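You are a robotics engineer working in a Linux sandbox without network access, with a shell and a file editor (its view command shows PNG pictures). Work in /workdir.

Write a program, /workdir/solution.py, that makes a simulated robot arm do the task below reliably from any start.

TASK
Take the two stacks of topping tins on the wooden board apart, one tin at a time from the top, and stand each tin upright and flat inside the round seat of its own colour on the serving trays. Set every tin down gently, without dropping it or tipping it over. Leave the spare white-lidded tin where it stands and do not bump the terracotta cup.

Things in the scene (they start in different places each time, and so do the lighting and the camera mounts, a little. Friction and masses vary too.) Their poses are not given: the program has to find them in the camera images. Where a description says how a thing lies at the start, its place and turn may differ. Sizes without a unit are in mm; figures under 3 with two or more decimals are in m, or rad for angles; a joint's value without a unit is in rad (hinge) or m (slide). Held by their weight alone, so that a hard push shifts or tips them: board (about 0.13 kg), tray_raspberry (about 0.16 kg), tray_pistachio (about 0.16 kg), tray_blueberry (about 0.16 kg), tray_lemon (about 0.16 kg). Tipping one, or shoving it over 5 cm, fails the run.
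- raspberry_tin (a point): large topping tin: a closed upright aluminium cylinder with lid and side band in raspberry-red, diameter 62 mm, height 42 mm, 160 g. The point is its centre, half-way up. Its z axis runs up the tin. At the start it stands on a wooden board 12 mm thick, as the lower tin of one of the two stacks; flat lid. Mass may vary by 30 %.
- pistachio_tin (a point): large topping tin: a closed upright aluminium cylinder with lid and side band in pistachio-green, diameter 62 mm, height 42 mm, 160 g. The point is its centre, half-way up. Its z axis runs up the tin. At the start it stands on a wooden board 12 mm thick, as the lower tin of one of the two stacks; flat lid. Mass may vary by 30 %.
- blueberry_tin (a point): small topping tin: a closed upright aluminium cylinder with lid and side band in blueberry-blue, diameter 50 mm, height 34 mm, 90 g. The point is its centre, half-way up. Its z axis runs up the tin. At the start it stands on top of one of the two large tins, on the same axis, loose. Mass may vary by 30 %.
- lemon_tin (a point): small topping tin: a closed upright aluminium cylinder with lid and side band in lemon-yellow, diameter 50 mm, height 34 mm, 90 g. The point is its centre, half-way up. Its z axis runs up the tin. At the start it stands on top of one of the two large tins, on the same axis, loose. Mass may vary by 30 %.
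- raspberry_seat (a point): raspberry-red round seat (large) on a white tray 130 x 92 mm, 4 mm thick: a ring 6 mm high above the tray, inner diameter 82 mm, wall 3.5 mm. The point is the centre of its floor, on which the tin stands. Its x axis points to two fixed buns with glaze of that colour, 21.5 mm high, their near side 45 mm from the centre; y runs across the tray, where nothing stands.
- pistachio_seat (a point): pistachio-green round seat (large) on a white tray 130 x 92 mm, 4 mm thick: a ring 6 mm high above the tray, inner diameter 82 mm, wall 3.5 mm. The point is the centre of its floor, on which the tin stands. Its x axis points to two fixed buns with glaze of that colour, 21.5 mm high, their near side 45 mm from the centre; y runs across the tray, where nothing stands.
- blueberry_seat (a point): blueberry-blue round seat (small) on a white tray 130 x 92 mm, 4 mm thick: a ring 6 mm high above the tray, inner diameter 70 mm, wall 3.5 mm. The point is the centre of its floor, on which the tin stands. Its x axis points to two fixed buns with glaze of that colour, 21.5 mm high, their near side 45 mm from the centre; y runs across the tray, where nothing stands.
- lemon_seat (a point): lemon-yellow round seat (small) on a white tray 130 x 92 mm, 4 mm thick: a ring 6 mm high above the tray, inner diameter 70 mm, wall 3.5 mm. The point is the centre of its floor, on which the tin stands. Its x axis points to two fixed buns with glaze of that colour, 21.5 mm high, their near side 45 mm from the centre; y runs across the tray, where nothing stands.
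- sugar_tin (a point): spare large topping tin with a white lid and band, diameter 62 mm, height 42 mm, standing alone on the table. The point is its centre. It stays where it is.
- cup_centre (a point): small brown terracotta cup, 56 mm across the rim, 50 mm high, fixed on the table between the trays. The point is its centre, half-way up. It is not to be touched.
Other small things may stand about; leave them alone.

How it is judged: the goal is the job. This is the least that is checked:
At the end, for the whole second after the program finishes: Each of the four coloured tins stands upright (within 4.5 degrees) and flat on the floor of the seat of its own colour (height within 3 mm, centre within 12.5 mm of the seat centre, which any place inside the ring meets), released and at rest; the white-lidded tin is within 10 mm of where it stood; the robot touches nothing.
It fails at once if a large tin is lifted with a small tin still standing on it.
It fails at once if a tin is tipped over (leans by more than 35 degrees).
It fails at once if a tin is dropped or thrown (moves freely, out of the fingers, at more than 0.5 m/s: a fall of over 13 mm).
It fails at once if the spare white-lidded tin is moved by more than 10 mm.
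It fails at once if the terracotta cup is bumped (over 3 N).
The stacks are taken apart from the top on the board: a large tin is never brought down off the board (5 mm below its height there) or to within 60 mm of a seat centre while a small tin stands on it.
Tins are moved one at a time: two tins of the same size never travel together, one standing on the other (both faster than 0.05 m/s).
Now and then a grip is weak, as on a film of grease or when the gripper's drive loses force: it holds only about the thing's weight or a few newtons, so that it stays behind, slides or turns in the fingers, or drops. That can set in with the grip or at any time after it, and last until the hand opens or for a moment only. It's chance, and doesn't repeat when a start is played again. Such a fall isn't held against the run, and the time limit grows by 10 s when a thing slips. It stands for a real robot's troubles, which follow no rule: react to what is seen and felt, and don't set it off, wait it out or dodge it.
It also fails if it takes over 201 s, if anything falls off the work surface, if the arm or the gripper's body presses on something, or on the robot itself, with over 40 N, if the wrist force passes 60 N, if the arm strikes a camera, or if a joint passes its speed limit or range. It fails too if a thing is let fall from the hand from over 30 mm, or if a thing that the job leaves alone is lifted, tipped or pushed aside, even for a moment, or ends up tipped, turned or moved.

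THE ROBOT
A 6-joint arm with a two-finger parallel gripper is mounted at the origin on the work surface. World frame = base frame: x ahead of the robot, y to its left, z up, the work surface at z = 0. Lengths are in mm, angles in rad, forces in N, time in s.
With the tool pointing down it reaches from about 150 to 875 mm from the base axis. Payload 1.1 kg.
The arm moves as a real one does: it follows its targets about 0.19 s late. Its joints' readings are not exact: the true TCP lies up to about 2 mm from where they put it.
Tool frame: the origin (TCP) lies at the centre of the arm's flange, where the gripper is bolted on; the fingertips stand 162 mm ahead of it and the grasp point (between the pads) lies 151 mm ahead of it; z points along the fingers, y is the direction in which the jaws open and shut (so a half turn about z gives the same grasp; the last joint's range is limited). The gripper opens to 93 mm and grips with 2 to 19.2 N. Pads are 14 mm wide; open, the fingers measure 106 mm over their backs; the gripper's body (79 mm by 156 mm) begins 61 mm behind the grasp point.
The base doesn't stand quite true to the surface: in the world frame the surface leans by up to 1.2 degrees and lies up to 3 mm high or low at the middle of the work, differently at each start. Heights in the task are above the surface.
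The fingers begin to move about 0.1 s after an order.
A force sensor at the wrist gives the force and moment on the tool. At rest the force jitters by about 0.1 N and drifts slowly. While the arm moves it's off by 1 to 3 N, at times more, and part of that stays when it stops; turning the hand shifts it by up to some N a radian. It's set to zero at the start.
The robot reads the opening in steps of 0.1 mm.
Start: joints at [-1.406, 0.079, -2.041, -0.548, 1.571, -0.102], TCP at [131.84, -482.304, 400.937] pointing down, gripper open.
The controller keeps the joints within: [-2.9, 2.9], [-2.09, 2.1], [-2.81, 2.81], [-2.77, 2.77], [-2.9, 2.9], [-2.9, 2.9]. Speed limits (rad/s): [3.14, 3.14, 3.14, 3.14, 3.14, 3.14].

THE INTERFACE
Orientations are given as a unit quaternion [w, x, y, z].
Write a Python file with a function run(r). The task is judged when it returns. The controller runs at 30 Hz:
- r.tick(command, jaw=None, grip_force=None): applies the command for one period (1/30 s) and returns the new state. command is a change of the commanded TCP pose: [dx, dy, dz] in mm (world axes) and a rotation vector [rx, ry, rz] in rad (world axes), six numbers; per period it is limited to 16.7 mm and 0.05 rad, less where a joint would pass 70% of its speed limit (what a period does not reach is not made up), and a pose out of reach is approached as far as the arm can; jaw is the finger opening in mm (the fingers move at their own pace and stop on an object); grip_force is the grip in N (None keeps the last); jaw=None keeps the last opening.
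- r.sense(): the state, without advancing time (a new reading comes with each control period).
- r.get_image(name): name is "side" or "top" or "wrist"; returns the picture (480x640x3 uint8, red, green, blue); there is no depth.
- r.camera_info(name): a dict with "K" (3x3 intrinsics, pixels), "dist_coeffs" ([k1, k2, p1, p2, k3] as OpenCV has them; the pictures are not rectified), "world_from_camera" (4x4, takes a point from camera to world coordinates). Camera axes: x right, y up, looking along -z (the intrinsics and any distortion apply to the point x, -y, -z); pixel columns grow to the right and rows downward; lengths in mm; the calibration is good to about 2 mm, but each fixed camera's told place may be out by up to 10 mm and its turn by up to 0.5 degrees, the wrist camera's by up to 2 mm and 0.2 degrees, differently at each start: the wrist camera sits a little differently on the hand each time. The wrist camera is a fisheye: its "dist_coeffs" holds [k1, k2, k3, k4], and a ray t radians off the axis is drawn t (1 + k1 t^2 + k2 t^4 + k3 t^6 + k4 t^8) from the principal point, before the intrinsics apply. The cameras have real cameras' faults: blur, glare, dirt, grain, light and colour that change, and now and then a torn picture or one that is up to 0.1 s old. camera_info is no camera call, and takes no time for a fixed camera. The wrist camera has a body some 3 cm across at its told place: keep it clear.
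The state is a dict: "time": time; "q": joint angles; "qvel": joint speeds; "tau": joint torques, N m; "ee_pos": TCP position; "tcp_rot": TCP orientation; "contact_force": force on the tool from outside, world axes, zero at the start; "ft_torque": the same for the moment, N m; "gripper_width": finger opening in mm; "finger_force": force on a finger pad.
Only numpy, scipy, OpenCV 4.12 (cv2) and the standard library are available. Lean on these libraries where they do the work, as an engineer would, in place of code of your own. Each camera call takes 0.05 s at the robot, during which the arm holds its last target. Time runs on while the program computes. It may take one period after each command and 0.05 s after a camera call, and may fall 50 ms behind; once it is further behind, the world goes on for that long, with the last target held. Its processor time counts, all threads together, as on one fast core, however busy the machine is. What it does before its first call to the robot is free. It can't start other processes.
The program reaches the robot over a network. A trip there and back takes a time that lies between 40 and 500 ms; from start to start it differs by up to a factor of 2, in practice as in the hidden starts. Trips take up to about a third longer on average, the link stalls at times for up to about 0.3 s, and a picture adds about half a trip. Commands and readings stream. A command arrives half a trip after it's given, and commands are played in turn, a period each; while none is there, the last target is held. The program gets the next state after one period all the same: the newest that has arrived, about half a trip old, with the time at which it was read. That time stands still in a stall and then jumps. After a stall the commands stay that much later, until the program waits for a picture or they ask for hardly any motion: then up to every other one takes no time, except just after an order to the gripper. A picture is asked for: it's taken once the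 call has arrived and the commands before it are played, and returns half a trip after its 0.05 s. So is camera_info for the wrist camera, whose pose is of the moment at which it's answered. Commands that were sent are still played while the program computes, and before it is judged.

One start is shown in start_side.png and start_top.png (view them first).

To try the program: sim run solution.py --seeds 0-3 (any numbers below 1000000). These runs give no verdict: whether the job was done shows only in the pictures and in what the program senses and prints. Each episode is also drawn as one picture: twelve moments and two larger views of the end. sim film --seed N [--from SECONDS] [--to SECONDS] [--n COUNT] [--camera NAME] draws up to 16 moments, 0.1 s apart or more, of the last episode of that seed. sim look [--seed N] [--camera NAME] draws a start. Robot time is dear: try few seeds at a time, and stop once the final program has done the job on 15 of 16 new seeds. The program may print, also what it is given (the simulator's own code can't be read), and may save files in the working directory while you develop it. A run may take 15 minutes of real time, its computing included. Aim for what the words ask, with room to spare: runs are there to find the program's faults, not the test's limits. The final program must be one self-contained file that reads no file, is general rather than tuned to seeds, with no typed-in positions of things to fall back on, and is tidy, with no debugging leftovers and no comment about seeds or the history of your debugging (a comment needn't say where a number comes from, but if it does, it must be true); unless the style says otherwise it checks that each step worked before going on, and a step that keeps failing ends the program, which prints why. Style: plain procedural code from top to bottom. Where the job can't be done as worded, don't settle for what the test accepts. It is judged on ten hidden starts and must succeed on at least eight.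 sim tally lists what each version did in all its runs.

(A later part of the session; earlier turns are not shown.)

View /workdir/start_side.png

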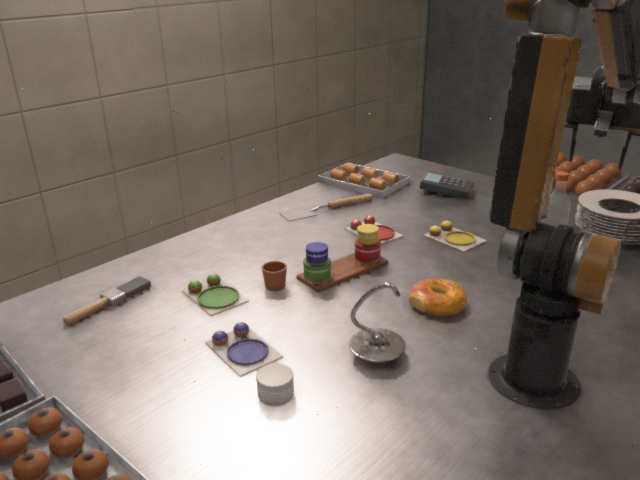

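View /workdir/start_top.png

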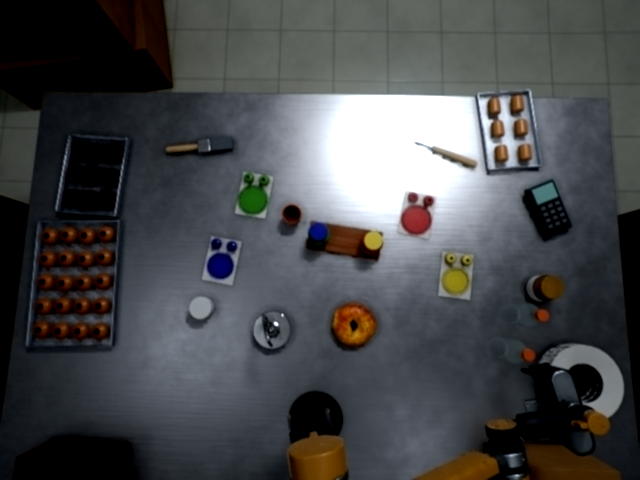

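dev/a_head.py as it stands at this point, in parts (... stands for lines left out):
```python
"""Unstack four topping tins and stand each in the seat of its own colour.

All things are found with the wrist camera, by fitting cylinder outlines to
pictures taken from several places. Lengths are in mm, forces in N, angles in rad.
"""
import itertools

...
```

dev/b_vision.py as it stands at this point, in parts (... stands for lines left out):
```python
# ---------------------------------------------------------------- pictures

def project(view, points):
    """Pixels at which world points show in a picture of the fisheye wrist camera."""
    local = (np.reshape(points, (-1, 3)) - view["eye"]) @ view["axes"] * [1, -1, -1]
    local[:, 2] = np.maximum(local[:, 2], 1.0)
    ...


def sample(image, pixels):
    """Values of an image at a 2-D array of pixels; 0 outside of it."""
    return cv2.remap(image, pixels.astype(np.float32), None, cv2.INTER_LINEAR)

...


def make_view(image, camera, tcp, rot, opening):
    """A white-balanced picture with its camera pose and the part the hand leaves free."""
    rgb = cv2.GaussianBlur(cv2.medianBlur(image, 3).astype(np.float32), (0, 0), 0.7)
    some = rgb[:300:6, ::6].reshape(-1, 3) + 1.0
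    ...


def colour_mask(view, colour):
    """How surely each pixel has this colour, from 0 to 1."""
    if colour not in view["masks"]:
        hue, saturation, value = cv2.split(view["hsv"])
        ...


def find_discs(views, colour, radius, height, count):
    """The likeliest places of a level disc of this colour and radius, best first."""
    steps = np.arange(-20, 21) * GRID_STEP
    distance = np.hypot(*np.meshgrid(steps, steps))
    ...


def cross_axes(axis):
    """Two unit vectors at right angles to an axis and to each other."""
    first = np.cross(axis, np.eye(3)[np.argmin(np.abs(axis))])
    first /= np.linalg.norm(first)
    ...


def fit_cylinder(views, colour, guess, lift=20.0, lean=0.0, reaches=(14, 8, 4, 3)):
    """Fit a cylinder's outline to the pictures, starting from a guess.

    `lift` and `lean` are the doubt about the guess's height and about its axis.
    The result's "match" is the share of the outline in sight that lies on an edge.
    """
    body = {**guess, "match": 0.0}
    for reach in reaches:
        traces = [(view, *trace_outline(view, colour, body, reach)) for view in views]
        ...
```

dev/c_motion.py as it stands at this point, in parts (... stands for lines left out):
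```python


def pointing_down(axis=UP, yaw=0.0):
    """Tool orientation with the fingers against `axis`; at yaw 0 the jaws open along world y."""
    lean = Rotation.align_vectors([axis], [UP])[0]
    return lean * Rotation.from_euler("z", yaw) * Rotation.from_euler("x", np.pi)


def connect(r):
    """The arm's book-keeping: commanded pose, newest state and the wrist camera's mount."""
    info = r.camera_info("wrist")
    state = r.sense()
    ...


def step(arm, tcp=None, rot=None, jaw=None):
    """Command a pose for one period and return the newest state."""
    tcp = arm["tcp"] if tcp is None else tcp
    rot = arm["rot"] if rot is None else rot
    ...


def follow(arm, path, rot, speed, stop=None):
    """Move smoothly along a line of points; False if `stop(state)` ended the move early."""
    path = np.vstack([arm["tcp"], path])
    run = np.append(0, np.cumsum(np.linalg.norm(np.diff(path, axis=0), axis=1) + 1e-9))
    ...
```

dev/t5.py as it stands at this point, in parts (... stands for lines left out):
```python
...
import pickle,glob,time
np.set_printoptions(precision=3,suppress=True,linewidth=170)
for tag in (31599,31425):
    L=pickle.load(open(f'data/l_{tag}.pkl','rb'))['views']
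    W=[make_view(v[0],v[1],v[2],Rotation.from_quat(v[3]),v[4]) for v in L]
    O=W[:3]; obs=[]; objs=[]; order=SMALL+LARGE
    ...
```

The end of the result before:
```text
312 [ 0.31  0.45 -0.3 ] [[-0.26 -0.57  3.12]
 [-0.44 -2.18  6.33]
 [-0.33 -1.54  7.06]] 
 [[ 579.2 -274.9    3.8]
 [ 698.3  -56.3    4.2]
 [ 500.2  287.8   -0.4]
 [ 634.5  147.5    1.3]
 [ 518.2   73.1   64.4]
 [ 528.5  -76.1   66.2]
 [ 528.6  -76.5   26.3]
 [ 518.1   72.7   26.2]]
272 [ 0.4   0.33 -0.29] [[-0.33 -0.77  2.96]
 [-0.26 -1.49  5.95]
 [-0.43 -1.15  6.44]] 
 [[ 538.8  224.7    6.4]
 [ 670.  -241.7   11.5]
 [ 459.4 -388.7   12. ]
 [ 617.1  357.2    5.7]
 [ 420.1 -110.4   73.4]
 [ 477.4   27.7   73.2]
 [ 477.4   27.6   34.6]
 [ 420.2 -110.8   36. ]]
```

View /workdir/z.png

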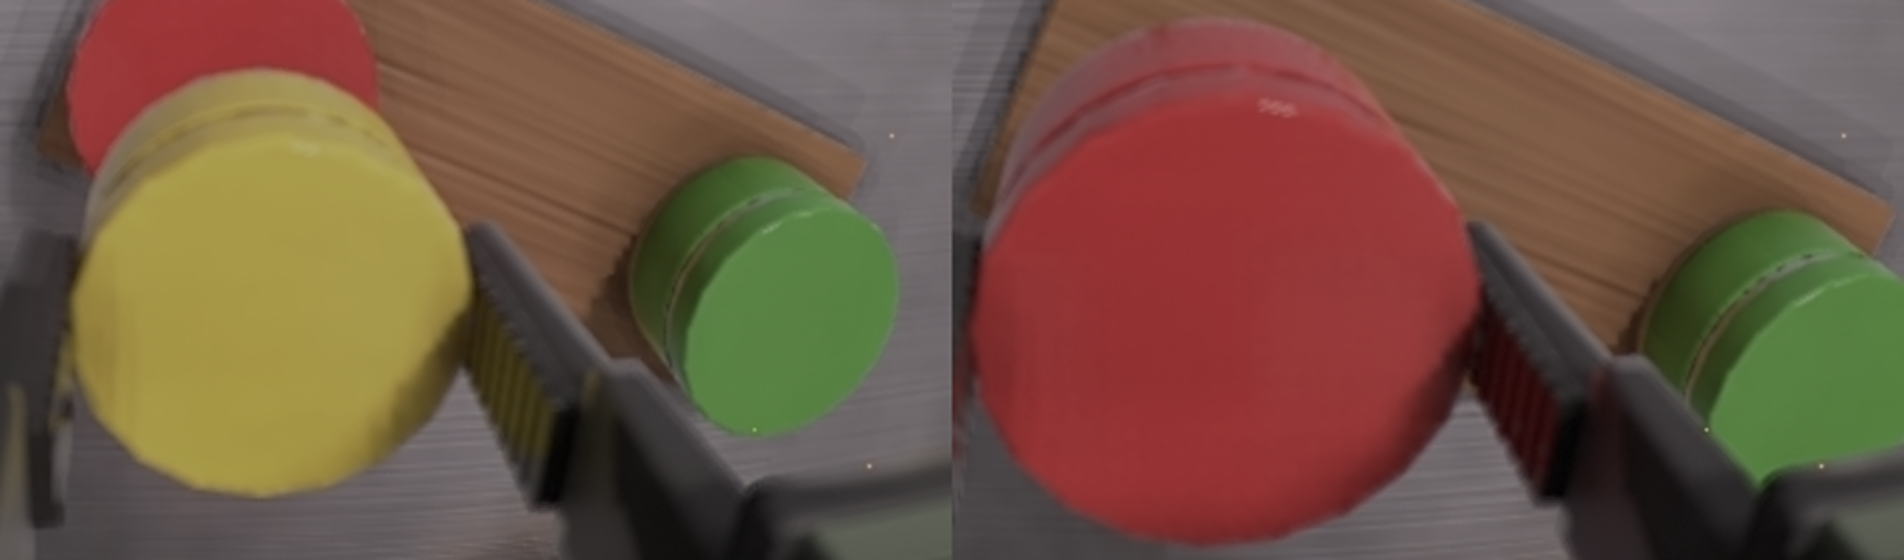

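```bash
cd /workdir; cat > solution.py <<'E'
"""Unstack four topping tins and stand each in the seat of its own colour.

All things are found with the wrist camera, by fitting cylinder outlines to
pictures taken from several places. Lengths are in mm, forces in N, angles in rad.
"""
import itertools

import cv2
import numpy as np
from scipy.ndimage import uniform_filter1d
from scipy.optimize import least_squares
from scipy.spatial.transform import Rotation

cv2.setNumThreads(1)

# Sizes are (radius, height). The rims of the coloured part of a tin or a ring are
# (radius, height above the middle): the foot of a tin is bare and a little narrower.
SMALL, LARGE = ("blueberry", "lemon"), ("raspberry", "pistachio")
SMALL_TIN = {"size": (25.0, 34.0), "rims": ((24.65, 17.0), (23.3, -10.8))}
LARGE_TIN = {"size": (31.0, 42.0), "rims": ((30.65, 21.0), (29.6, -14.3))}
SMALL_RING = {"size": (38.5, 6.0), "rims": ((38.2, 3.0), (37.8, 0.0))}
LARGE_RING = {"size": (44.5, 6.0), "rims": ((44.2, 3.0), (43.8, 0.0))}
BUN = {"size": (16.0, 21.5), "rims": ((16.0, 10.75), (16.0, -10.75))}
CUP = {"size": (28.0, 50.0)}
TIN = {**dict.fromkeys(SMALL, SMALL_TIN), **dict.fromkeys(LARGE, LARGE_TIN)}
RING = {**dict.fromkeys(SMALL, SMALL_RING), **dict.fromkeys(LARGE, LARGE_RING)}
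BUN_PLACES = np.array([[59.0, 22.0, 7.75], [59.0, -22.0, 7.75]])  # from the ring's middle
RING_LEVEL = 7.0     # middle of a ring above the table
SMALL_LEVEL = 71.0   # middle of a stacked small tin above the table
STACK_PITCH = 38.0   # from there down to the middle of the large tin

# Hues in degrees: (middle, half width that counts fully, half width that counts at all).
HUE = {"raspberry": (357, 7, 14), "pistachio": (108, 20, 32), "blueberry": (236, 15, 30),
       "lemon": (56, 11, 19), "cup": (13, 4, 8)}
GOOD_MATCH = 0.6     # share of an outline that must lie on an edge in the pictures

FINGERTIP = 162.0    # from the TCP
FULL_OPENING = 93.0
GRIP_FORCE = 16.0
GRIP_BELOW_MIDDLE = 4.0   # how far the fingertips reach below a tin's middle
TRAVEL_SPEED, CARRY_SPEED, NEAR_SPEED, TURN_SPEED = 380.0, 220.0, 90.0, 0.8
SURVEY_EYES = [(590.0, y, 570.0) for y in (-270.0, 0.0, 270.0)]
LOOK_HEIGHT = 335.0  # camera height at which the fingers pass over everything
CARRY_HEIGHT = 68.0  # least height of a carried tin's foot above the table
WORK_RADIUS = 800.0
ATTEMPTS = 5

UP = np.array([0.0, 0.0, 1.0])
GRID_STEP = 3.0
GRID = np.stack(np.meshgrid(np.arange(180, 860, GRID_STEP), np.arange(-560, 560, GRID_STEP),
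                            indexing="ij"), axis=-1)


# ---------------------------------------------------------------- pictures

def project(view, points):
    """Pixels at which world points show in a picture of the fisheye wrist camera."""
    local = (np.reshape(points, (-1, 3)) - view["eye"]) @ view["axes"] * [1, -1, -1]
    local[:, 2] = np.maximum(local[:, 2], 1.0)
    pixels, _ = cv2.fisheye.projectPoints(local[None], np.zeros(3), np.zeros(3),
                                          view["K"], view["distortion"])
    return pixels.reshape(np.shape(points)[:-1] + (2,))


def sample(image, pixels):
    """Values of an image at a 2-D array of pixels; 0 outside of it."""
    return cv2.remap(image, pixels.astype(np.float32), None, cv2.INTER_LINEAR)


def blank_out(view, point_sets, margin):
    """The view without the parts of the picture that some convex bodies cover."""
    usable = view["usable"].copy()
    for points in point_sets:
        hull = cv2.convexHull(np.round(project(view, points)).astype(np.int32))
        cv2.fillConvexPoly(usable, hull, 0.0)
        cv2.polylines(usable, [hull], True, 0.0, 2 * margin)
    return {**view, "usable": usable}


def make_view(image, camera, tcp, rot, opening):
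    """A white-balanced picture with its camera pose and the part the hand leaves free."""
    rgb = cv2.GaussianBlur(cv2.medianBlur(image, 3).astype(np.float32), (0, 0), 0.7)
    some = rgb[:300:6, ::6].reshape(-1, 3) + 1.0
    shares = some / some.mean(axis=1, keepdims=True)
    spread = np.ptp(shares, axis=1)
    rgb /= np.median(shares[spread <= max(0.35, np.percentile(spread, 20))], axis=0)
    view = {"K": camera["K"], "distortion": camera["distortion"], "rgb": rgb,
            "hsv": cv2.cvtColor(rgb, cv2.COLOR_RGB2HSV), "masks": {},
            "eye": tcp + rot.apply(camera["eye"]), "axes": rot.as_matrix() @ camera["axes"],
            "usable": np.ones(image.shape[:2], np.float32)}
    half = opening / 2
    boxes = [((0, 21), (y, y + 15), (60, 70)) for y in range(-75, 75, 15)]
    for side in (-1, 1):
        boxes.append(((-7, 7), (side * half, side * (half + 7)), (120, FINGERTIP)))
        boxes.append(((-9, 9), (side * half, side * (half + 14)), (85, 122)))
        boxes.append(((-14, 14), (side * (half + 3), side * (half + 32)), (75, 100)))
    return blank_out(view, [tcp + rot.apply(list(itertools.product(*box))) for box in boxes], 6)


def colour_mask(view, colour):
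    """How surely each pixel has this colour, from 0 to 1."""
    if colour not in view["masks"]:
        hue, saturation, value = cv2.split(view["hsv"])
        middle, full, none = HUE[colour]
        off = np.abs(hue - middle)
        mask = (np.clip((none - np.minimum(off, 360 - off)) / (none - full), 0, 1)
                * np.clip((saturation * value / (value + 8) - 0.12) / 0.2, 0, 1))
        disc = cv2.getStructuringElement(cv2.MORPH_ELLIPSE, (5, 5))
        view["masks"][colour] = cv2.morphologyEx(mask, cv2.MORPH_CLOSE, disc)
    return view["masks"][colour]


def mean_over_views(views, images, points):
    """What the views' images show at a 2-D array of world points."""
    total = weight = 0.0
    for view, image in zip(views, images):
        pixels = project(view, points)
        usable = sample(view["usable"], pixels)
        total = total + usable * sample(image, pixels)
        weight = weight + usable
    return total / np.maximum(weight, 1.0)


def colour_at(views, colour, points):
    return mean_over_views(views, [colour_mask(view, colour) for view in views], points)


def level_grid(height):
    return np.dstack([GRID, np.full(GRID.shape[:2], height)])


def find_discs(views, colour, radius, height, count):
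    """The likeliest places of a level disc of this colour and radius, best first."""
    steps = np.arange(-20, 21) * GRID_STEP
    distance = np.hypot(*np.meshgrid(steps, steps))
    inside = distance < radius - 2
    around = (distance > radius + 3) & (distance < radius + 13)
    score = cv2.filter2D(colour_at(views, colour, level_grid(height)), -1,
                         inside / inside.sum() - around / around.sum())
    places = []
    while len(places) < count and score.max() > 0.2:
        place = GRID[np.unravel_index(score.argmax(), score.shape)]
        places.append(np.append(place, height))
        score[np.linalg.norm(GRID - place, axis=2) < 60] = 0
    return places


def roundness(views, radius, height):
    """For each grid place, how much of a level circle about it shows as an edge."""
    steps = np.arange(-14, 15) * GRID_STEP
    offset = steps[None] + 1j * steps[:, None]
    ring = np.exp(-((np.abs(offset) - radius) / 2) ** 2)
    kernel = ring / ring.sum() * np.exp(2j * np.angle(offset))
    score = 0.0
    for view in views:
        pixels = project(view, level_grid(height))
        plan = sample(np.log(view["hsv"][..., 2] + 10), pixels)
        slope = cv2.Sobel(plan, -1, 1, 0) + 1j * cv2.Sobel(plan, -1, 0, 1)
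        edges = slope ** 2 / (np.abs(slope) ** 2 + 0.1) * sample(view["usable"], pixels)
        score = (score + cv2.filter2D(edges.real.copy(), -1, kernel.real.copy())
                 + cv2.filter2D(edges.imag.copy(), -1, kernel.imag.copy()))
    return score / len(views)


# ---------------------------------------------------------------- cylinder fits

def cylinder(shape, centre, axis=UP):
    return {**shape, "centre": np.array(centre, float), "axis": np.array(axis, float),
            "match": 0.0, "support": 0.0}


def cross_axes(axis):
    """Two unit vectors at right angles to an axis and to each other."""
    first = np.cross(axis, np.eye(3)[np.argmin(np.abs(axis))])
    first /= np.linalg.norm(first)
    return np.array([first, np.cross(axis, first)])


def rim_points(body):
    angles = np.linspace(0, 2 * np.pi, 48, endpoint=False)
    circle = np.c_[np.cos(angles), np.sin(angles)] @ cross_axes(body["axis"])
    return body["centre"] + np.vstack([radius * circle + height * body["axis"]
                                       for radius, height in body["rims"]])


def trace_outline(view, colour, body, reach):
    """Look for the colour's edge within `reach` mm of where the body's outline should be.

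    Returns the outline's world points, their normals in the picture and the edge
    pixels, wherever an edge was found, and the number of outline points in sight.
    """
    points = rim_points(body)
    pixels = project(view, points)
    hull = cv2.convexHull(pixels.astype(np.float32), returnPoints=False).ravel()
    hull = np.append(hull, hull[0])
    sides = np.diff(pixels[hull], axis=0)
    length = np.append(0, np.cumsum(np.linalg.norm(sides, axis=1)))
    at = (np.arange(64) + 0.5) / 64 * length[-1]
    points = np.column_stack([np.interp(at, length, points[hull, k]) for k in range(3)])
    normals = sides[np.searchsorted(length, at) - 1] @ [[0, -1], [1, 0]]
    normals /= np.linalg.norm(normals, axis=1, keepdims=True) + 1e-9
    pixels = project(view, points)

    span = max(3.0, reach * view["K"][0, 0] / np.linalg.norm(body["centre"] - view["eye"]))
    offsets = np.arange(-span - 3, span + 3, 0.25)
    lines = pixels[:, None] + offsets[:, None] * normals[:, None]
    profile = uniform_filter1d(sample(colour_mask(view, colour), lines), 12, axis=1)
    usable = sample(view["usable"], lines) > 0.99
    in_sight = usable[:, np.abs(offsets) <= 1.5].all(axis=1)
    drop = (profile[:, :-12] - profile[:, 12:]) * usable[:, :-12] * usable[:, 12:]
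    offsets = offsets[6:-6]
    best = np.argmax(drop * (1 - 0.15 * np.abs(offsets) / span), axis=1)
    found = drop[np.arange(64), best] > 0.4
    edges = pixels + offsets[best, None] * normals

    # The true edge lies where the inner and the outer tint are mixed half and half.
    tint = sample(view["rgb"], edges[:, None] + np.linspace(-4, 4, 17)[:, None] * normals[:, None])
    tint -= tint.mean(axis=2, keepdims=True)
    tint -= tint[:, -3:].mean(axis=1, keepdims=True)
    inner = tint[:, :3].mean(axis=1, keepdims=True)
    mix = np.sum(tint * inner, axis=2) / (np.sum(inner * inner, axis=2) + 1e-6)
    edges += (np.clip(mix[:, 3:-3], 0, 1).sum(axis=1, keepdims=True) * 0.5 - 2.75) * normals
    return points[found], normals[found], edges[found], int(np.sum(in_sight | found))


def robust_solve(misfit, count):
    """Minimise `misfit(x)`, which returns edge errors (with outliers) and priors (without)."""
    x = np.zeros(count)
    for _ in range(3):
        errors, priors = misfit(x)
        scale = max(0.8, 1.5 * np.median(np.abs(errors)))
        weights = np.append(0.5 / (1 + (errors / scale) ** 2), np.ones(len(priors)))
        x = least_squares(lambda x: weights * np.concatenate(misfit(x)), x, method="lm",
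                          max_nfev=2 * (count + 1)).x
    return x


def fit_cylinder(views, colour, guess, lift=20.0, lean=1e-3, reaches=(14, 8, 4, 3)):
    """Fit a cylinder's outline to the pictures, starting from a guess.

    `lift` and `lean` are the doubt about the guess's height and about its axis. In the
    result, "match" is the share of the outline in sight that lies on an edge and
    "support" is the count of such outline points less half the count of the others.
    """
    body = guess
    for reach in reaches:
        traces = [(view, *trace_outline(view, colour, body, reach)) for view in views]
        in_sight = sum(trace[4] for trace in traces)
        traces = [trace for trace in traces if len(trace[1])]
        if sum(len(trace[1]) for trace in traces) < 8:
            return {**guess, "match": 0.0, "support": 0.0}
        across = cross_axes(body["axis"]) / body["size"][0]

        def misfit(change):
            centre, turn = body["centre"] + change[:3], Rotation.from_rotvec(change[3:] @ across)
            errors = [(edges - project(view, centre + turn.apply(points - body["centre"]))) * normals
                      for view, points, normals, edges, _ in traces]
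            return (np.vstack(errors).sum(axis=1),
                    np.r_[(centre - guess["centre"]) / [30.0, 30.0, lift],
                          (turn.apply(body["axis"]) - guess["axis"]) / lean])

        change = robust_solve(misfit, 5)
        on_edge = np.sum(np.abs(misfit(change)[0]) < 2.0)
        body = {**body, "centre": body["centre"] + change[:3],
                "axis": Rotation.from_rotvec(change[3:] @ across).apply(body["axis"]),
                "match": on_edge / max(in_sight, 14), "support": on_edge - (in_sight - on_edge) / 2}
    return body


def best_fit(views, colour, guesses, **doubts):
    """The best supported good fit from several guesses, or None."""
    fits = [fit_cylinder(views, colour, guess, **doubts) for guess in guesses]
    return max((fit for fit in fits if fit["match"] >= GOOD_MATCH),
               key=lambda fit: fit["support"], default=None)


def camera_turn(views, bodies):
    """The turn of the camera on its mount that makes all views of the bodies agree."""
    traces = [(k, view, *trace_outline(view, colour, body, 6))
              for k, (colour, body) in enumerate(bodies) for view in views]
    traces = [trace for trace in traces if len(trace[2]) > 30]

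    def misfit(change):
        turn = Rotation.from_rotvec(change[:3] / 100).as_matrix()
        shifts = change[3:].reshape(-1, 3)
        errors = [(edges - project({**view, "axes": view["axes"] @ turn}, points + shifts[k])) * normals
                  for k, view, points, normals, edges, _ in traces]
        return np.vstack(errors).sum(axis=1), np.r_[change[:3], change[3:] / 30]

    return Rotation.from_rotvec(robust_solve(misfit, 3 + 3 * len(bodies))[:3] / 100).as_matrix()


# ---------------------------------------------------------------- motion

def tool_rotation(state):
    return Rotation.from_quat(state["tcp_rot"], scalar_first=True)


def shortest_turn(start, end):
    return Rotation.align_vectors([end], [start])[0]


def pointing_down(axis=UP, yaw=0.0):
    """Tool orientation with the fingers against `axis`; at yaw 0 the jaws open along world y."""
    return shortest_turn(UP, axis) * Rotation.from_euler("xz", [np.pi, yaw])


def connect(r):
    """The arm's book-keeping: commanded pose, newest state and the wrist camera's mount."""
    info = r.camera_info("wrist")
    state = r.sense()
    tcp, rot = np.array(state["ee_pos"]), tool_rotation(state)
    pose = np.array(info["world_from_camera"])
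    camera = {"K": np.array(info["K"], float), "distortion": np.array(info["dist_coeffs"], float),
              "eye": rot.inv().apply(pose[:3, 3] - tcp), "axes": rot.as_matrix().T @ pose[:3, :3]}
    return {"r": r, "tcp": tcp, "rot": rot, "state": state, "camera": camera}


def step(arm, tcp=None, rot=None, jaw=None):
    """Command a pose for one period and return the newest state."""
    tcp = arm["tcp"] if tcp is None else tcp
    rot = arm["rot"] if rot is None else rot
    change = np.r_[tcp - arm["tcp"], (rot * arm["rot"].inv()).as_rotvec()]
    arm.update(tcp=tcp, rot=rot, state=arm["r"].tick(change, jaw=jaw, grip_force=GRIP_FORCE))
    return arm["state"]


def wait_for(arm, condition, seconds):
    """Hold the target until `condition(state)` is true; False if the time runs out first."""
    end = step(arm)["time"] + seconds
    while not condition(arm["state"]):
        if step(arm)["time"] > end:
            return False
    return True


def mean_force(arm):
    return np.mean([step(arm)["contact_force"] for _ in range(5)], axis=0)


def settle(arm):
    """Wait until the arm rests at its target; if it falls short, go on from where it is."""
    def at_rest(state):
        return (np.linalg.norm(state["ee_pos"] - arm["tcp"]) < 2.5
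                and (tool_rotation(state) * arm["rot"].inv()).magnitude() < 0.01
                and np.abs(state["qvel"]).max() < 0.012)

    if not wait_for(arm, at_rest, 2.0) and np.linalg.norm(arm["state"]["ee_pos"] - arm["tcp"]) > 8:
        arm.update(tcp=np.array(arm["state"]["ee_pos"]), rot=tool_rotation(arm["state"]))


def follow(arm, path, rot, speed, stop=None):
    """Move smoothly along a line of points; False if `stop(state)` ended the move early."""
    path = np.vstack([arm["tcp"], path])
    length = np.append(0, np.cumsum(np.linalg.norm(np.diff(path, axis=0), axis=1) + 1e-9))
    first = arm["rot"]
    turn = (rot * first.inv()).as_rotvec()
    seconds = 0.35 + 1.25 * max(length[-1] / speed, np.linalg.norm(turn) / TURN_SPEED)
    for share in (1 - np.cos(np.linspace(0, np.pi, int(30 * seconds) + 1)[1:])) / 2:
        tcp = np.array([np.interp(share * length[-1], length, path[:, k]) for k in range(3)])
        state = step(arm, tcp, Rotation.from_rotvec(share * turn) * first)
        if stop and stop(state):
            return False
    return True


def open_jaws(arm, opening):
    step(arm, jaw=opening)
    if not wait_for(arm, lambda state: state["gripper_width"] > opening - 2, 3.0):
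        raise RuntimeError("the gripper does not open")


def withdraw(arm):
    """Back the empty hand out along its fingers, rise clear of everything and open it."""
    back = arm["tcp"] - 50 * arm["rot"].apply(UP)
    follow(arm, [back, np.append(back[:2], max(back[2], LOOK_HEIGHT - 15))], arm["rot"], CARRY_SPEED)
    step(arm, jaw=FULL_OPENING)


def take_view(arm):
    settle(arm)
    image = arm["r"].get_image("wrist")
    state = arm["state"] = arm["r"].sense()
    return make_view(image, arm["camera"], np.array(state["ee_pos"]), tool_rotation(state),
                     state["gripper_width"])


def view_from(arm, eye):
    """A picture with the hand pointing down and the camera as near this place as it can be."""
    rot = pointing_down()
    tcp = eye - rot.apply(arm["camera"]["eye"])
    tcp[:2] *= min(1.0, WORK_RADIUS / np.linalg.norm(tcp[:2]))
    follow(arm, tcp, rot, TRAVEL_SPEED)
    return take_view(arm)


def eye_beside(point, dx, dy):
    return np.array([point[0] + dx, point[1] + dy, LOOK_HEIGHT])


# ---------------------------------------------------------------- the scene

def table_height(scene, points):
    return np.asarray(points)[..., :2] @ scene["plane"][:2] + scene["plane"][2]


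def on_table(scene, place, height):
    return np.append(place[:2], table_height(scene, place) + height)


def find_upright(views, colour, shape, level):
    """A seat's ring or a stacked tin, whose middle is about `level` above the table, or None."""
    places = find_discs(views, colour, shape["size"][0], level, 3)
    return best_fit(views, colour, [cylinder(shape, place) for place in places])


def find_buns(views, name, seat):
    """The two buns beside a seat: the turn of the tray that puts the most colour on them."""
    turns = Rotation.from_euler("z", np.radians(np.arange(0, 360, 2)))
    places = np.stack([seat["centre"] + turns.apply(place) for place in BUN_PLACES], axis=1)
    glaze = [[8, 0, 6], [-8, 0, 6], [0, 8, 6], [0, -8, 6]]
    colour = colour_at(views, name, (places[:, :, None] + glaze).reshape(len(places), -1, 3))
    best = np.argmax(uniform_filter1d(colour.mean(axis=1), 7, mode="wrap"))
    return [cylinder(BUN, place) for place in places[best]]


def find_bystanders(views, scene):
    """The cup and the spare tin, as far as they can be made out."""
    known = [body["centre"][:2] for body in [*scene["seats"].values(), *scene["tins"].values(),
                                             *itertools.chain(*scene["buns"].values())]]
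    known.append(np.mean([scene["tins"][name]["centre"][:2] for name in SMALL], axis=0))
    found = []
    cups = [place for place in find_discs(views, "cup", CUP["size"][0], 35.0, 3)
            if np.linalg.norm(known - place[:2], axis=1).min() > 50]
    if cups:
        found.append(cylinder(CUP, on_table(scene, cups[0], CUP["size"][1] / 2)))
        known.append(cups[0][:2])
    radius, height = LARGE_TIN["size"]
    score = roundness(views, radius, height + table_height(scene, known[-1]))
    for place in known:
        score[np.linalg.norm(GRID - place, axis=2) < 65] = 0
    if score.max() > 0.15:
        place = GRID[np.unravel_index(score.argmax(), score.shape)]
        found.append(cylinder(LARGE_TIN, on_table(scene, place, height / 2)))
    return found


def survey(arm):
    """Find the seats, the tins, the table's plane and the things to keep clear of."""
    wanted = [(name, RING[name], RING_LEVEL) for name in SMALL + LARGE]
    wanted += [(name, TIN[name], SMALL_LEVEL) for name in SMALL]
    follow(arm, arm["tcp"] + 60 * UP, arm["rot"], TRAVEL_SPEED)
    views = []
    for shift in (0.0, -70.0, 50.0):
        views += [view_from(arm, np.add(eye, [shift, 0, 0])) for eye in SURVEY_EYES]
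        bodies = [find_upright(views, *item) for item in wanted]
        if all(bodies):
            break
    else:
        missing = [item[0] for item, body in zip(wanted, bodies) if not body]
        raise RuntimeError(f"no seat or no stacked tin found for {missing}")

    # A closer look at each seat, which also serves to true up the camera's mount.
    overview = views[:]
    for seat in sorted(bodies[:4], key=lambda seat: -seat["centre"][1]):
        views.append(view_from(arm, eye_beside(seat["centre"], 30, 0)))
    colours, _, levels = zip(*wanted)
    turn = camera_turn(views, list(zip(colours, bodies)))
    for holder in views + [arm["camera"]]:
        holder["axes"] = holder["axes"] @ turn
    bodies = [fit_cylinder(views, colour, body, reaches=(6, 3)) for colour, body in zip(colours, bodies)]

    centres = np.array([body["centre"] for body in bodies])
    plane = np.linalg.lstsq(np.c_[centres[:, :2], np.ones(6)], centres[:, 2] - levels)[0]
    normal = np.append(-plane[:2], 1.0) / np.hypot(1.0, np.linalg.norm(plane[:2]))
    scene = {"plane": plane, "normal": normal}
    for body, level in zip(bodies, levels):
        height = body["centre"][2] - table_height(scene, body["centre"]) - level
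        if abs(height) > 8:
            raise RuntimeError("the seats and the stacks are not seen on one plane")
        body.update(axis=normal, centre=on_table(scene, body["centre"], level + height / 2))
    scene["seats"] = dict(zip(colours[:4], bodies[:4]))
    scene["tins"] = dict(zip(SMALL, bodies[4:]))
    scene["buns"] = {name: find_buns(views, name, seat) for name, seat in scene["seats"].items()}

    lower = [cylinder(LARGE_TIN, tin["centre"] - STACK_PITCH * normal, normal) for tin in bodies[4:]]
    pairing = max((LARGE, LARGE[::-1]), key=lambda names: sum(
        colour_at(views, name, rim_points(tin)[None]).sum() for name, tin in zip(names, lower)))
    scene["tins"].update(zip(pairing, lower))
    scene["bystanders"] = find_bystanders(overview, scene)
    return scene


def obstacles(scene, name):
    """Everything that stands on the table, but for the tin being moved."""
    return [*scene["bystanders"], *itertools.chain(*scene["buns"].values()),
            *(tin for other, tin in scene["tins"].items() if other != name)]


def without_tray(view, scene, name):
    """The view without the seat and the buns that have the same colour as this tin."""
    bodies = [scene["seats"][name], *scene["buns"][name]]
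    return blank_out(view, [rim_points(body) for body in bodies], 1)


def seated(scene, name):
    """The tin as it stands in the middle of its seat."""
    seat = scene["seats"][name]
    rise = (TIN[name]["size"][1] - seat["size"][1]) / 2
    return cylinder(TIN[name], seat["centre"] + rise * seat["axis"], seat["axis"])


def lean_of(scene, tin):
    return np.arccos(np.clip(tin["axis"] @ scene["normal"], -1, 1))


def is_seated(scene, name, tin):
    """Whether a measured tin stands well inside its ring, and so flat on the seat's floor."""
    off = tin["centre"] - seated(scene, name)["centre"]
    return np.linalg.norm(off[:2]) < 6.5 and abs(off[2]) < 3 and lean_of(scene, tin) < 0.15


def seen_in_seat(arm, scene, name):
    """Check a tin from the side, from where its lid shows beyond the ring."""
    goal = seated(scene, name)
    view = view_from(arm, eye_beside(goal["centre"], 30, -np.copysign(200, goal["centre"][1])))
    tin = best_fit([without_tray(view, scene, name)], name, [goal], lift=0.1, reaches=(8, 4, 3))
    return bool(tin) and is_seated(scene, name, tin)


def find_loose(views, scene, name):
    """A tin that may stand, lean or lie anywhere, or None."""
    radius, height = TIN[name]["size"]
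    views = [without_tray(view, scene, name) for view in views]
    places = find_discs(views, name, radius, 30.0, 2)
    guesses = [cylinder(TIN[name], on_table(scene, place, level), scene["normal"])
               for place in places for level in (height / 2 + 5, height / 2 + 45)]
    guesses += [cylinder(TIN[name], on_table(scene, place, radius), [np.cos(turn), np.sin(turn), 0])
                for place in places[:1] for turn in np.arange(6) * np.pi / 3]
    goal = seated(scene, name)
    guesses += [{**goal, "centre": goal["centre"] + shift}
                for shift in ([0, 0, 0], [16, 0, 3], [-16, 0, 3], [0, 16, 3], [0, -16, 3])]
    return best_fit(views, name, guesses, lean=0.15, reaches=(16, 12, 8, 4, 3))


def locate_tin(arm, scene, name):
    """Find a tin again, by looking from three sides at where it was last known to be."""
    near = scene["tins"][name]["centre"]
    for _ in range(3):
        side = np.copysign(190, arm["tcp"][1] - near[1])
        views = [view_from(arm, eye_beside(near, dx, dy))
                 for dx, dy in ((30, side), (170, 0), (30, -side))]
        for other, seat in scene["seats"].items():   # a falling tin may have moved a tray
            fit = fit_cylinder(views, other, seat, lift=0.01, reaches=(8, 4, 3))
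            if fit["support"] > 50:
                scene["seats"][other] = fit
        tin = find_loose(views, scene, name)
        if tin and np.linalg.norm((tin["centre"] - near)[:2]) < 70:
            return tin
        tin = tin or find_loose([view_from(arm, np.array(eye)) for eye in SURVEY_EYES], scene, name)
        near = tin["centre"] if tin else near
    raise RuntimeError(f"the {name} tin cannot be found")


# ---------------------------------------------------------------- planning

def hand_points(opening):
    """Points on the fingers and on the underside of the gripper's body, in the tool frame."""
    half = opening / 2
    fingers = itertools.product((-7, 7), (-half - 7, -half, half, half + 7), np.linspace(100, FINGERTIP, 6))
    body = itertools.product(np.linspace(-40, 40, 5), np.linspace(-78, 78, 9), (90,))
    return np.array([*fingers, *body])


def clearest_pose(scene, name, tin, grasp, opening):
    """The tool pose about a tin's axis that leaves the hand room, with the least turning.

    `grasp` is the tin's centre and axis in the tool frame.
    """
    best = None
    for yaw in np.radians(np.arange(-90, 91, 10)):
        rot = pointing_down(tin["axis"], yaw) * shortest_turn(grasp["axis"], -UP)
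        tcp = tin["centre"] - rot.apply(grasp["centre"])
        points = tcp + rot.apply(hand_points(opening))
        room = min(20.0, 3 * np.min(points[:, 2] - table_height(scene, points)))
        for thing in obstacles(scene, name):
            off = points - thing["centre"]
            room = min(room, np.maximum(np.linalg.norm(off[:, :2], axis=1) - thing["size"][0],
                                        off[:, 2] - thing["size"][1] / 2).min())
        score = room - 4 * abs(yaw)
        if best is None or score > best[0]:
            best = (score, room, tcp, rot)
    if best[1] < 0:
        raise RuntimeError(f"there is no room for the hand at the {name} tin")
    return best[2:]


def carry_route(scene, name, start, end):
    """A curve that goes round things where it can, and the height the tin's foot needs on it."""
    things = obstacles(scene, name)
    centres = np.array([thing["centre"] for thing in things])
    radii, heights = np.array([thing["size"] for thing in things]).T
    tops = centres[:, 2] + heights / 2 - table_height(scene, centres)
    places = np.array([start, *(body["centre"] for body in scene["seats"].values())])[:, :2]
    share = np.linspace(0, 1, 50)[:, None]
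    line = (end - start)[:2]
    aside = np.array([-line[1], line[0]]) / max(np.linalg.norm(line), 100.0)
    best = None
    for bow, wave in itertools.product(range(-180, 181, 20), range(-60, 61, 20)):
        route = start[:2] + share * line + aside * (bow * np.sin(np.pi * share)
                                                    + wave * np.sin(2 * np.pi * share))
        strays = max(np.max(places.min(axis=0) - route), np.max(route - places.max(axis=0)) - 40,
                     np.linalg.norm(route, axis=1).max() - WORK_RADIUS, 0)
        gaps = (np.linalg.norm(route[:, None] - centres[:, :2], axis=2).min(axis=0)
                - radii - TIN[name]["size"][0])
        cost = (np.linalg.norm(np.diff(route, axis=0), axis=1).sum() + 20 * strays
                + 5 * tops @ np.clip(1 - gaps / 50, 0, 1.5) ** 2)
        if best is None or cost < best[0]:
            best = (cost, route, gaps)
    # The margin allows for a tin that slides down in the fingers.
    return best[1], max([CARRY_HEIGHT, *(tops[best[2] < 20] + 30)])


# ---------------------------------------------------------------- handling

def in_tool_frame(arm, tin):
    back = tool_rotation(arm["state"]).inv()
    return {**tin, "centre": back.apply(tin["centre"] - arm["state"]["ee_pos"]),
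            "axis": back.apply(tin["axis"])}


def in_world_frame(arm, grasp):
    rot = tool_rotation(arm["state"])
    return {**grasp, "centre": arm["state"]["ee_pos"] + rot.apply(grasp["centre"]),
            "axis": rot.apply(grasp["axis"])}


def jaws_empty(state, name):
    return state["gripper_width"] < 2 * TIN[name]["size"][0] - 6


def see_grasp(arm, scene, name, grasp):
    """Where the picture shows the tin in the hand, or None if it does not show it well."""
    view = without_tray(take_view(arm), scene, name)
    held = in_world_frame(arm, grasp)
    guesses = [{**held, "centre": held["centre"] - slide * UP} for slide in (0, 12)]
    tin = best_fit([view], name, guesses, lift=5.0, reaches=(8, 4, 2, 2))
    return tin and in_tool_frame(arm, tin)


def lower_and_release(arm, scene, name, gap):
    """Lower the held tin until it is felt to stand, about `gap` further down, and let go."""
    down, top = -scene["normal"], arm["tcp"][2]
    rest, start = mean_force(arm)[2], arm["state"]["ee_pos"][2]
    while top - arm["tcp"][2] < gap + 8:
        speed = 10.0 if top - arm["tcp"][2] < gap - 3 else 3.5
        state = step(arm, arm["tcp"] + down * speed / 30)
        # An early touch is pressed on a little, which sets a tin that hangs askew flat.
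        enough = 1.8 if start - state["ee_pos"][2] > gap - 3.5 else 6.0
        if state["contact_force"][2] - rest > enough:
            wait_for(arm, lambda state: False, 0.5)
            if mean_force(arm)[2] - rest > enough + 1.0:
                break
    wait_for(arm, lambda state: np.abs(state["qvel"]).max() < 0.008, 1.0)
    pressed = arm["state"]["ee_pos"][2] - arm["tcp"][2]
    follow(arm, arm["tcp"] - down * max(pressed - 2.0, 0.0), arm["rot"], NEAR_SPEED)
    open_jaws(arm, 2 * TIN[name]["size"][0] + 12)


def pick_up(arm, scene, name, just_located):
    """Grip a tin and lift it a little. Returns its pose in the tool frame, or None."""
    tin = scene["tins"][name]
    radius, height = tin["size"]
    opening = 2 * radius + 18
    grasp = cylinder(TIN[name], [0, 0, FINGERTIP - GRIP_BELOW_MIDDLE], -UP)
    tcp, rot = clearest_pose(scene, name, tin, grasp, opening)
    above = tcp + (height / 2 + 45) * tin["axis"]
    follow(arm, [np.append(above[:2], max(above[2], arm["tcp"][2])), above], rot, TRAVEL_SPEED)
    for _ in range(2):
        view = without_tray(take_view(arm), scene, name)
        seen = best_fit([view], name, [tin], lift=0.3, reaches=(8, 4, 3))
        if seen or just_located:
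            break
    else:
        print(f"{name}: not seen where it was expected")
        return None
    if seen and seen["support"] > 20:
        tin = scene["tins"][name] = seen

    step(arm, jaw=opening)
    tcp = tin["centre"] - rot.apply(grasp["centre"]) - (arm["state"]["ee_pos"] - arm["tcp"])
    rest = mean_force(arm)

    def bumped(state):
        return np.linalg.norm(state["contact_force"] - rest) > 8

    follow(arm, tcp + (height / 2 + 12) * tin["axis"], rot, NEAR_SPEED)
    if (not follow(arm, tcp, rot, NEAR_SPEED / 2, bumped)
            or not wait_for(arm, lambda state: np.linalg.norm(state["ee_pos"] - tcp) < 2.5, 1.5)):
        print(f"{name}: the fingers met something on the way down")
        return None

    step(arm, jaw=2 * radius - 12)
    firm = wait_for(arm, lambda state: state["finger_force"] > 0.7 * GRIP_FORCE, 1.8)
    if not firm or abs(arm["state"]["gripper_width"] - 2 * radius) > 3:
        print(f"{name}: no firm grip")
        open_jaws(arm, opening)
        return None

    grasp = in_tool_frame(arm, tin)
    grasp = see_grasp(arm, scene, name, grasp) or grasp
    follow(arm, arm["tcp"] + 12 * scene["normal"], rot, NEAR_SPEED / 3)
    lifted = see_grasp(arm, scene, name, grasp) or grasp
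    slide = lifted["centre"][2] - grasp["centre"][2]
    if slide > 3.5 or arm["state"]["finger_force"] < GRIP_FORCE / 2:
        print(f"{name}: the grip is weak, the tin slid by {slide:.0f} mm")
        lower_and_release(arm, scene, name, float(np.clip(12 - slide, 0, 12)))
        return None
    return grasp


def carry_and_set_down(arm, scene, name, grasp):
    """Take the held tin to its seat and set it down. False if it fell on the way."""
    radius, height = TIN[name]["size"]
    goal = seated(scene, name)
    start = in_world_frame(arm, grasp)["centre"]
    tcp, rot = clearest_pose(scene, name, goal, grasp, 2 * radius + 12)
    route, foot = carry_route(scene, name, start, goal["centre"])
    level = max(foot + height / 2, start[2] - table_height(scene, start))
    shift = np.linspace(arm["tcp"] - start, tcp - goal["centre"], len(route))
    path = np.c_[route, table_height(scene, route) + level] + shift

    def fell(state):
        return jaws_empty(state, name)

    if not (follow(arm, path[0], arm["rot"], NEAR_SPEED, fell)
            and follow(arm, path, rot, CARRY_SPEED, fell)):
        return False
    seen = see_grasp(arm, scene, name, grasp)
    if fell(arm["state"]):
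        return False
    if seen and np.linalg.norm(seen["centre"] - grasp["centre"]) > 4:
        print(f"{name}: the tin has shifted in the fingers")
        grasp = seen

    # Pause with the fingertips at the height of the seated lid, so that they
    # cannot be driven onto a tin that has just dropped out.
    tcp = goal["centre"] - rot.apply(grasp["centre"])
    gap = max(FINGERTIP - grasp["centre"][2] + height / 2 - 4, 4.0)
    if not follow(arm, tcp + gap * scene["normal"], rot, NEAR_SPEED, fell):
        return False
    settle(arm)
    if fell(arm["state"]):
        return False
    lower_and_release(arm, scene, name, arm["state"]["ee_pos"][2] - tcp[2])
    return True


def move_tin(arm, scene, name):
    """Bring one tin to its seat, finding it again and starting over after any mishap."""
    just_located = False
    for _ in range(ATTEMPTS):
        grasp = pick_up(arm, scene, name, just_located)
        placed = bool(grasp) and carry_and_set_down(arm, scene, name, grasp)
        if grasp:
            scene["tins"][name] = in_world_frame(arm, grasp)
        if grasp and not placed:
            print(f"{name}: the tin fell out of the fingers")
        withdraw(arm)
        if placed and seen_in_seat(arm, scene, name):
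            scene["tins"][name] = seated(scene, name)
            return
        tin = scene["tins"][name] = locate_tin(arm, scene, name)
        just_located = True
        if is_seated(scene, name, tin):
            return
        if lean_of(scene, tin) > 0.7:
            raise RuntimeError(f"the {name} tin has tipped over")
        if lean_of(scene, tin) < 0.1:
            tin["axis"] = scene["normal"]
    raise RuntimeError(f"the {name} tin is not in its seat after {ATTEMPTS} attempts")


def run(r):
    arm = connect(r)
    try:
        scene = survey(arm)

        # First the small tin whose seat is further from the other stack.
        def room_at_seat(pair):
            return np.linalg.norm(scene["seats"][pair[0]]["centre"] - scene["tins"][pair[1]]["centre"])

        for name in max((SMALL, SMALL[::-1]), key=room_at_seat) + LARGE:
            move_tin(arm, scene, name)
            print(f"{name}: seen standing in its seat at {arm['state']['time']:.0f} s")
    except RuntimeError as reason:
        print(f"stopped: {reason}")
    settle(arm)
E
cat > dev/t6.py <<'E'
exec(open('solution.py').read())
import pickle,glob,time
np.set_printoptions(precision=1,suppress=True,linewidth=170)
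for tag in (31599,31425):
    L=pickle.load(open(f'data/l_{tag}.pkl','rb'))['views']
    cam=dict(L[0][1]); arm={'camera':cam,'tcp':np.zeros(3),'rot':None}
    mk=lambda i: make_view(L[i][0],cam,L[i][2],Rotation.from_quat(L[i][3]),L[i][4])
    seq=iter([0,1,2,3,4,14,5]); view_from=lambda a,e: mk(next(seq)); follow=lambda *a:None
    t=time.process_time(); sc=survey(arm); print('t',time.process_time()-t, Rotation.from_matrix(L[0][1]['axes'].T@cam['axes']).as_rotvec()*573, sc['plane']*[573,573,1])
    for k in ('seats','tins'): print({n:(b['centre'],round(float(b['match']),2)) for n,b in sc[k].items()})
    print([b['centre'] for b in sc['bystanders']],{n:[b['centre'] for b in v] for n,v in sc['buns'].items()})
    for j,n in enumerate(SMALL+LARGE):
        b=3+10*j; T=sc['tins'][n]
        f=fit_cylinder([without_tray(mk(b+1),sc,n)],n,T,lift=.3); f2=fit_cylinder([without_tray(mk(b+1),sc,n)],n,T); print(n,f['centre']-T['centre'],f2['centre']-T['centre'],f['match'],f['support'])
        arm['state']={'ee_pos':L[b+2][2],'tcp_rot':np.roll(L[b+2][3],1)}; g=in_tool_frame(arm,f); print('  grasp',g['centre'])
        for i in (2,3,4,5):
            arm['state']={'ee_pos':L[b+i][2],'tcp_rot':np.roll(L[b+i][3],1)}; take_view=lambda a:mk(b+i)
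            s=see_grasp(arm,sc,n,g); print('   ',i,s and (s['centre']-g['centre'],round(s['match'],2),s['support']))
        goal=seated(sc,n)
        for i in (8,9):
            s=fit_cylinder([without_tray(mk(b+i),sc,n)],n,goal,lift=.1,reaches=(8,4,3)); print('    seat',s['centre']-goal['centre'],round(s['match'],2),s['support'])
        t=time.process_time(); s=find_loose([mk(b+i) for i in (6,8,9)],sc,n); print('    loose',s and (s['centre']-goal['centre'],s['axis']*57,s['match'],s['support']),time.process_time()-t)
E
OMP_NUM_THREADS=1 python3 dev/t6.py
```

```text
t 4.980193129 [ 2.3  3.5 -2.9] [ 3.8 -5.1 -8.9]
{'blueberry': (array([ 578.6, -275.5,    4.4]), 0.95), 'lemon': (array([697.1, -57.3,   3.4]), 1.0), 'raspberry': (array([499.6, 287.1,  -1. ]), 0.94), 'pistachio': (array([633.9, 147. ,   0.9]), 1.0)}
{'blueberry': (array([517.6,  72.6,  64.6]), 0.78), 'lemon': (array([528.1, -76.7,  66.5]), 0.98), 'pistachio': (array([517.8,  72.2,  26.6]), 0.0), 'raspberry': (array([528.3, -77.1,  28.5]), 0.0)}
[array([633.,  37.,  20.]), array([312. , 280. ,  11.6])] {'blueberry': [array([ 641.2, -268.4,   12.2]), array([ 630.5, -311.1,   12.2])], 'lemon': [array([753.5, -29.3,  11.1]), array([758.1, -73.1,  11.1])], 'raspberry': [array([560.6, 302.8,   6.8]), array([556. , 259. ,   6.8])], 'pistachio': [array([687. , 180.8,   8.6]), array([696.2, 137.7,   8.6])]}
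blueberry [ 0.4  0.1 -0. ] [ 0.3  0.1 -0.5] 1.0 64.0
  grasp [ -0.5  -1.  163.2]
    2 (array([-2.8,  0.4,  4. ]), np.float64(0.8), np.float64(44.5))
    3 (array([ 1. ,  0.5, -1. ]), np.float64(0.71), np.float64(27.0))
    4 (array([-1.5,  1.4,  2.2]), np.float64(0.66), np.float64(15.5))
    5 None
    seat [ 0.4 -3.7 -0. ] 0.79 11.0
    seat [-0.2 -2.2 -0. ] 1.0 20.0
    loose (array([-0.1, -3. , -1. ]), array([-0.6,  1.7, 57. ]), np.float64(1.0), np.float64(31.0)) 1.7664511800000007
lemon [ 0.2  0.1 -0. ] [ 0.1  0.  -0.9] 1.0 64.0
  grasp [ -0.7  -0.9 165.4]
    2 (array([ 0.1, -0.1,  1.7]), np.float64(0.69), np.float64(34.0))
    3 (array([0.1, 0.9, 1.5]), np.float64(1.0), np.float64(47.0))
    4 (array([-7.9,  1.6, 10.6]), np.float64(0.65), np.float64(17.5))
    5 (array([0.8, 0.6, 0.4]), np.float64(1.0), np.float64(21.0))
    seat [ 1.  -2.2  0. ] 0.94 16.5
    seat [ 1. -2. -0.] 1.0 21.0
    loose (array([ 1. , -2.1, -0.1]), array([ 0.2,  1.5, 57. ]), np.float64(0.95), np.float64(37.0)) 1.8050464809999998
raspberry [ 0.2 -0.  -0.1] [ 0.1 -0.  -1.5] 1.0 64.0
  grasp [ -0.4  -1.  165.4]
    2 (array([-0.1, -0.2,  1.9]), np.float64(0.7), np.float64(35.5))
    3 None
    4 (array([-0.1,  0.7,  1.2]), np.float64(0.96), np.float64(26.5))
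    5 (array([-0.7,  1.1,  2. ]), np.float64(1.0), np.float64(23.0))
    seat [ 1.2 -1.7 -0. ] 1.0 23.0
    seat [ 1.3 -1.7 -0. ] 1.0 25.0
    loose (array([ 1.3, -1.6,  0. ]), array([-0.4,  2.9, 56.9]), np.float64(1.0), np.float64(67.0)) 3.9789072479999987
pistachio [ 0.1 -0.  -0. ] [ 0.1 -0.  -0.2] 1.0 64.0
  grasp [ -0.1  -1.1 163.1]
    2 None
    3 None
    4 (array([-0. ,  1.1,  0.9]), np.float64(0.74), np.float64(16.5))
    5 (array([-8.3,  1.2, 11.1]), np.float64(0.6), np.float64(10.0))
    seat [-0.3 -3.  -0. ] 1.0 22.0
    seat [-0.2 -2.8 -0. ] 1.0 26.0
    loose (array([-0.1, -2.8, -0. ]), array([-0.4,  3.4, 56.9]), np.float64(1.0), np.float64(68.0)) 4.328365040000001
t 5.499490712 [ 3.   2.5 -2.7] [ 3.5 -6.7 -1.1]
{'blueberry': (array([538.1, 224.2,   6.7]), 0.96), 'lemon': (array([ 668.6, -242.2,   12.9]), 0.99), 'raspberry': (array([ 458.8, -389.1,   13. ]), 0.91), 'pistachio': (array([616.3, 356.5,   5.2]), 0.98)}
{'blueberry': (array([ 419.6, -110.8,   73.6]), 0.82), 'lemon': (array([476.7,  27.1,  72.8]), 0.9), 'pistachio': (array([ 419.8, -111.2,   35.6]), 0.0), 'raspberry': (array([477. ,  26.6,  34.8]), 0.0)}
[array([576. , 109. ,  26.1]), array([312. , 250. ,  18.9])] {'blueberry': [array([595.4, 250.3,  14.5]), array([598.5, 206.4,  14.5])], 'lemon': [array([ 730.9, -232.9,   20.6]), array([ 721.8, -276. ,   20.6])], 'raspberry': [array([ 509.5, -351.7,   20.8]), array([ 521.6, -394. ,   20.8])], 'pistachio': [array([673.6, 382.5,  12.9]), array([676.6, 338.6,  12.9])]}
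blueberry [-0.  -0.1 -0. ] [-0.1 -0.1 -0.3] 1.0 64.0
  grasp [ -0.5  -0.5 165.4]
    2 (array([ 0.6, -0.1, -0.3]), np.float64(0.95), np.float64(59.5))
    3 (array([ 1.8,  0.2, -1.6]), np.float64(0.89), np.float64(38.5))
    4 (array([ 1.2,  0.2, -1. ]), np.float64(0.9), np.float64(26.5))
    5 (array([-7.3,  1.4, 10.4]), np.float64(1.0), np.float64(23.0))
    seat [ 0.4 -1.9 -0. ] 1.0 17.0
    seat [ 0.6 -0.4 -0. ] 1.0 16.0
    loose (array([ 0.4, -1.2, -1. ]), array([-0.3,  1.1, 57. ]), np.float64(1.0), np.float64(32.0)) 1.5836162069999986
lemon [0.  0.4 0. ] [0.4 0.5 1.7] 1.0 64.0
  grasp [ -0.2  -0.5 163. ]
    2 (array([ 1.1, -0.2, -1.4]), np.float64(0.88), np.float64(52.0))
    3 (array([ 2.3,  0.2, -3.1]), np.float64(0.93), np.float64(41.5))
    4 (array([ 0.7,  0.2, -0.9]), np.float64(0.93), np.float64(27.0))
    5 (array([0.1, 0.4, 0.1]), np.float64(1.0), np.float64(22.0))
    seat [ 0.9 -2.   0. ] 1.0 17.0
    seat [-0.  -1.7 -0. ] 1.0 20.0
    loose (array([ 16.6,  -4.9, -14.9]), array([ -5.6, -10.1,  55.8]), np.float64(0.7101449275362319), np.float64(39.0)) 2.5292093199999997
raspberry [-0.   0.6 -0. ] [-0.1  0.5 -0.7] 1.0 64.0
  grasp [  0.1  -0.6 163.1]
    2 (array([ 0.7, -0.2, -0.4]), np.float64(0.94), np.float64(58.0))
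    3 (array([ 1.4, -0.1, -1.3]), np.float64(0.96), np.float64(44.0))
    4 (array([ 0.7,  0.5, -0.8]), np.float64(1.0), np.float64(26.0))
    5 (array([-0.7,  0.8,  1. ]), np.float64(1.0), np.float64(23.0))
    seat [ 0.2 -2.4 -0. ] 1.0 21.0
    seat [-0.6 -1.5 -0. ] 1.0 24.0
    loose (array([-0.3, -1.9, -0.6]), array([ 1.2,  0.7, 57. ]), np.float64(1.0), np.float64(66.0)) 2.067588482000005
pistachio [-0.1 -0.1  0. ] [ 0.  -0.1  0.5] 1.0 64.0
  grasp [ -0.3  -0.6 165.3]
    2 (array([ 0.4, -0.2, -0.3]), np.float64(0.89), np.float64(53.5))
    3 (array([ 1.2,  0.3, -1.1]), np.float64(0.83), np.float64(36.0))
    4 (array([ 1.1,  0.2, -0.6]), np.float64(0.96), np.float64(26.5))
    5 (array([-0.4,  0.5,  1.3]), np.float64(0.96), np.float64(22.5))
    seat [ 0.8 -1.2 -0. ] 1.0 24.0
    seat [ 0.6 -1.  -0. ] 1.0 24.0
    loose (array([ 0.5, -1. ,  0. ]), array([-0. ,  3.4, 56.9]), np.float64(1.0), np.float64(69.0)) 4.388094035999998
```

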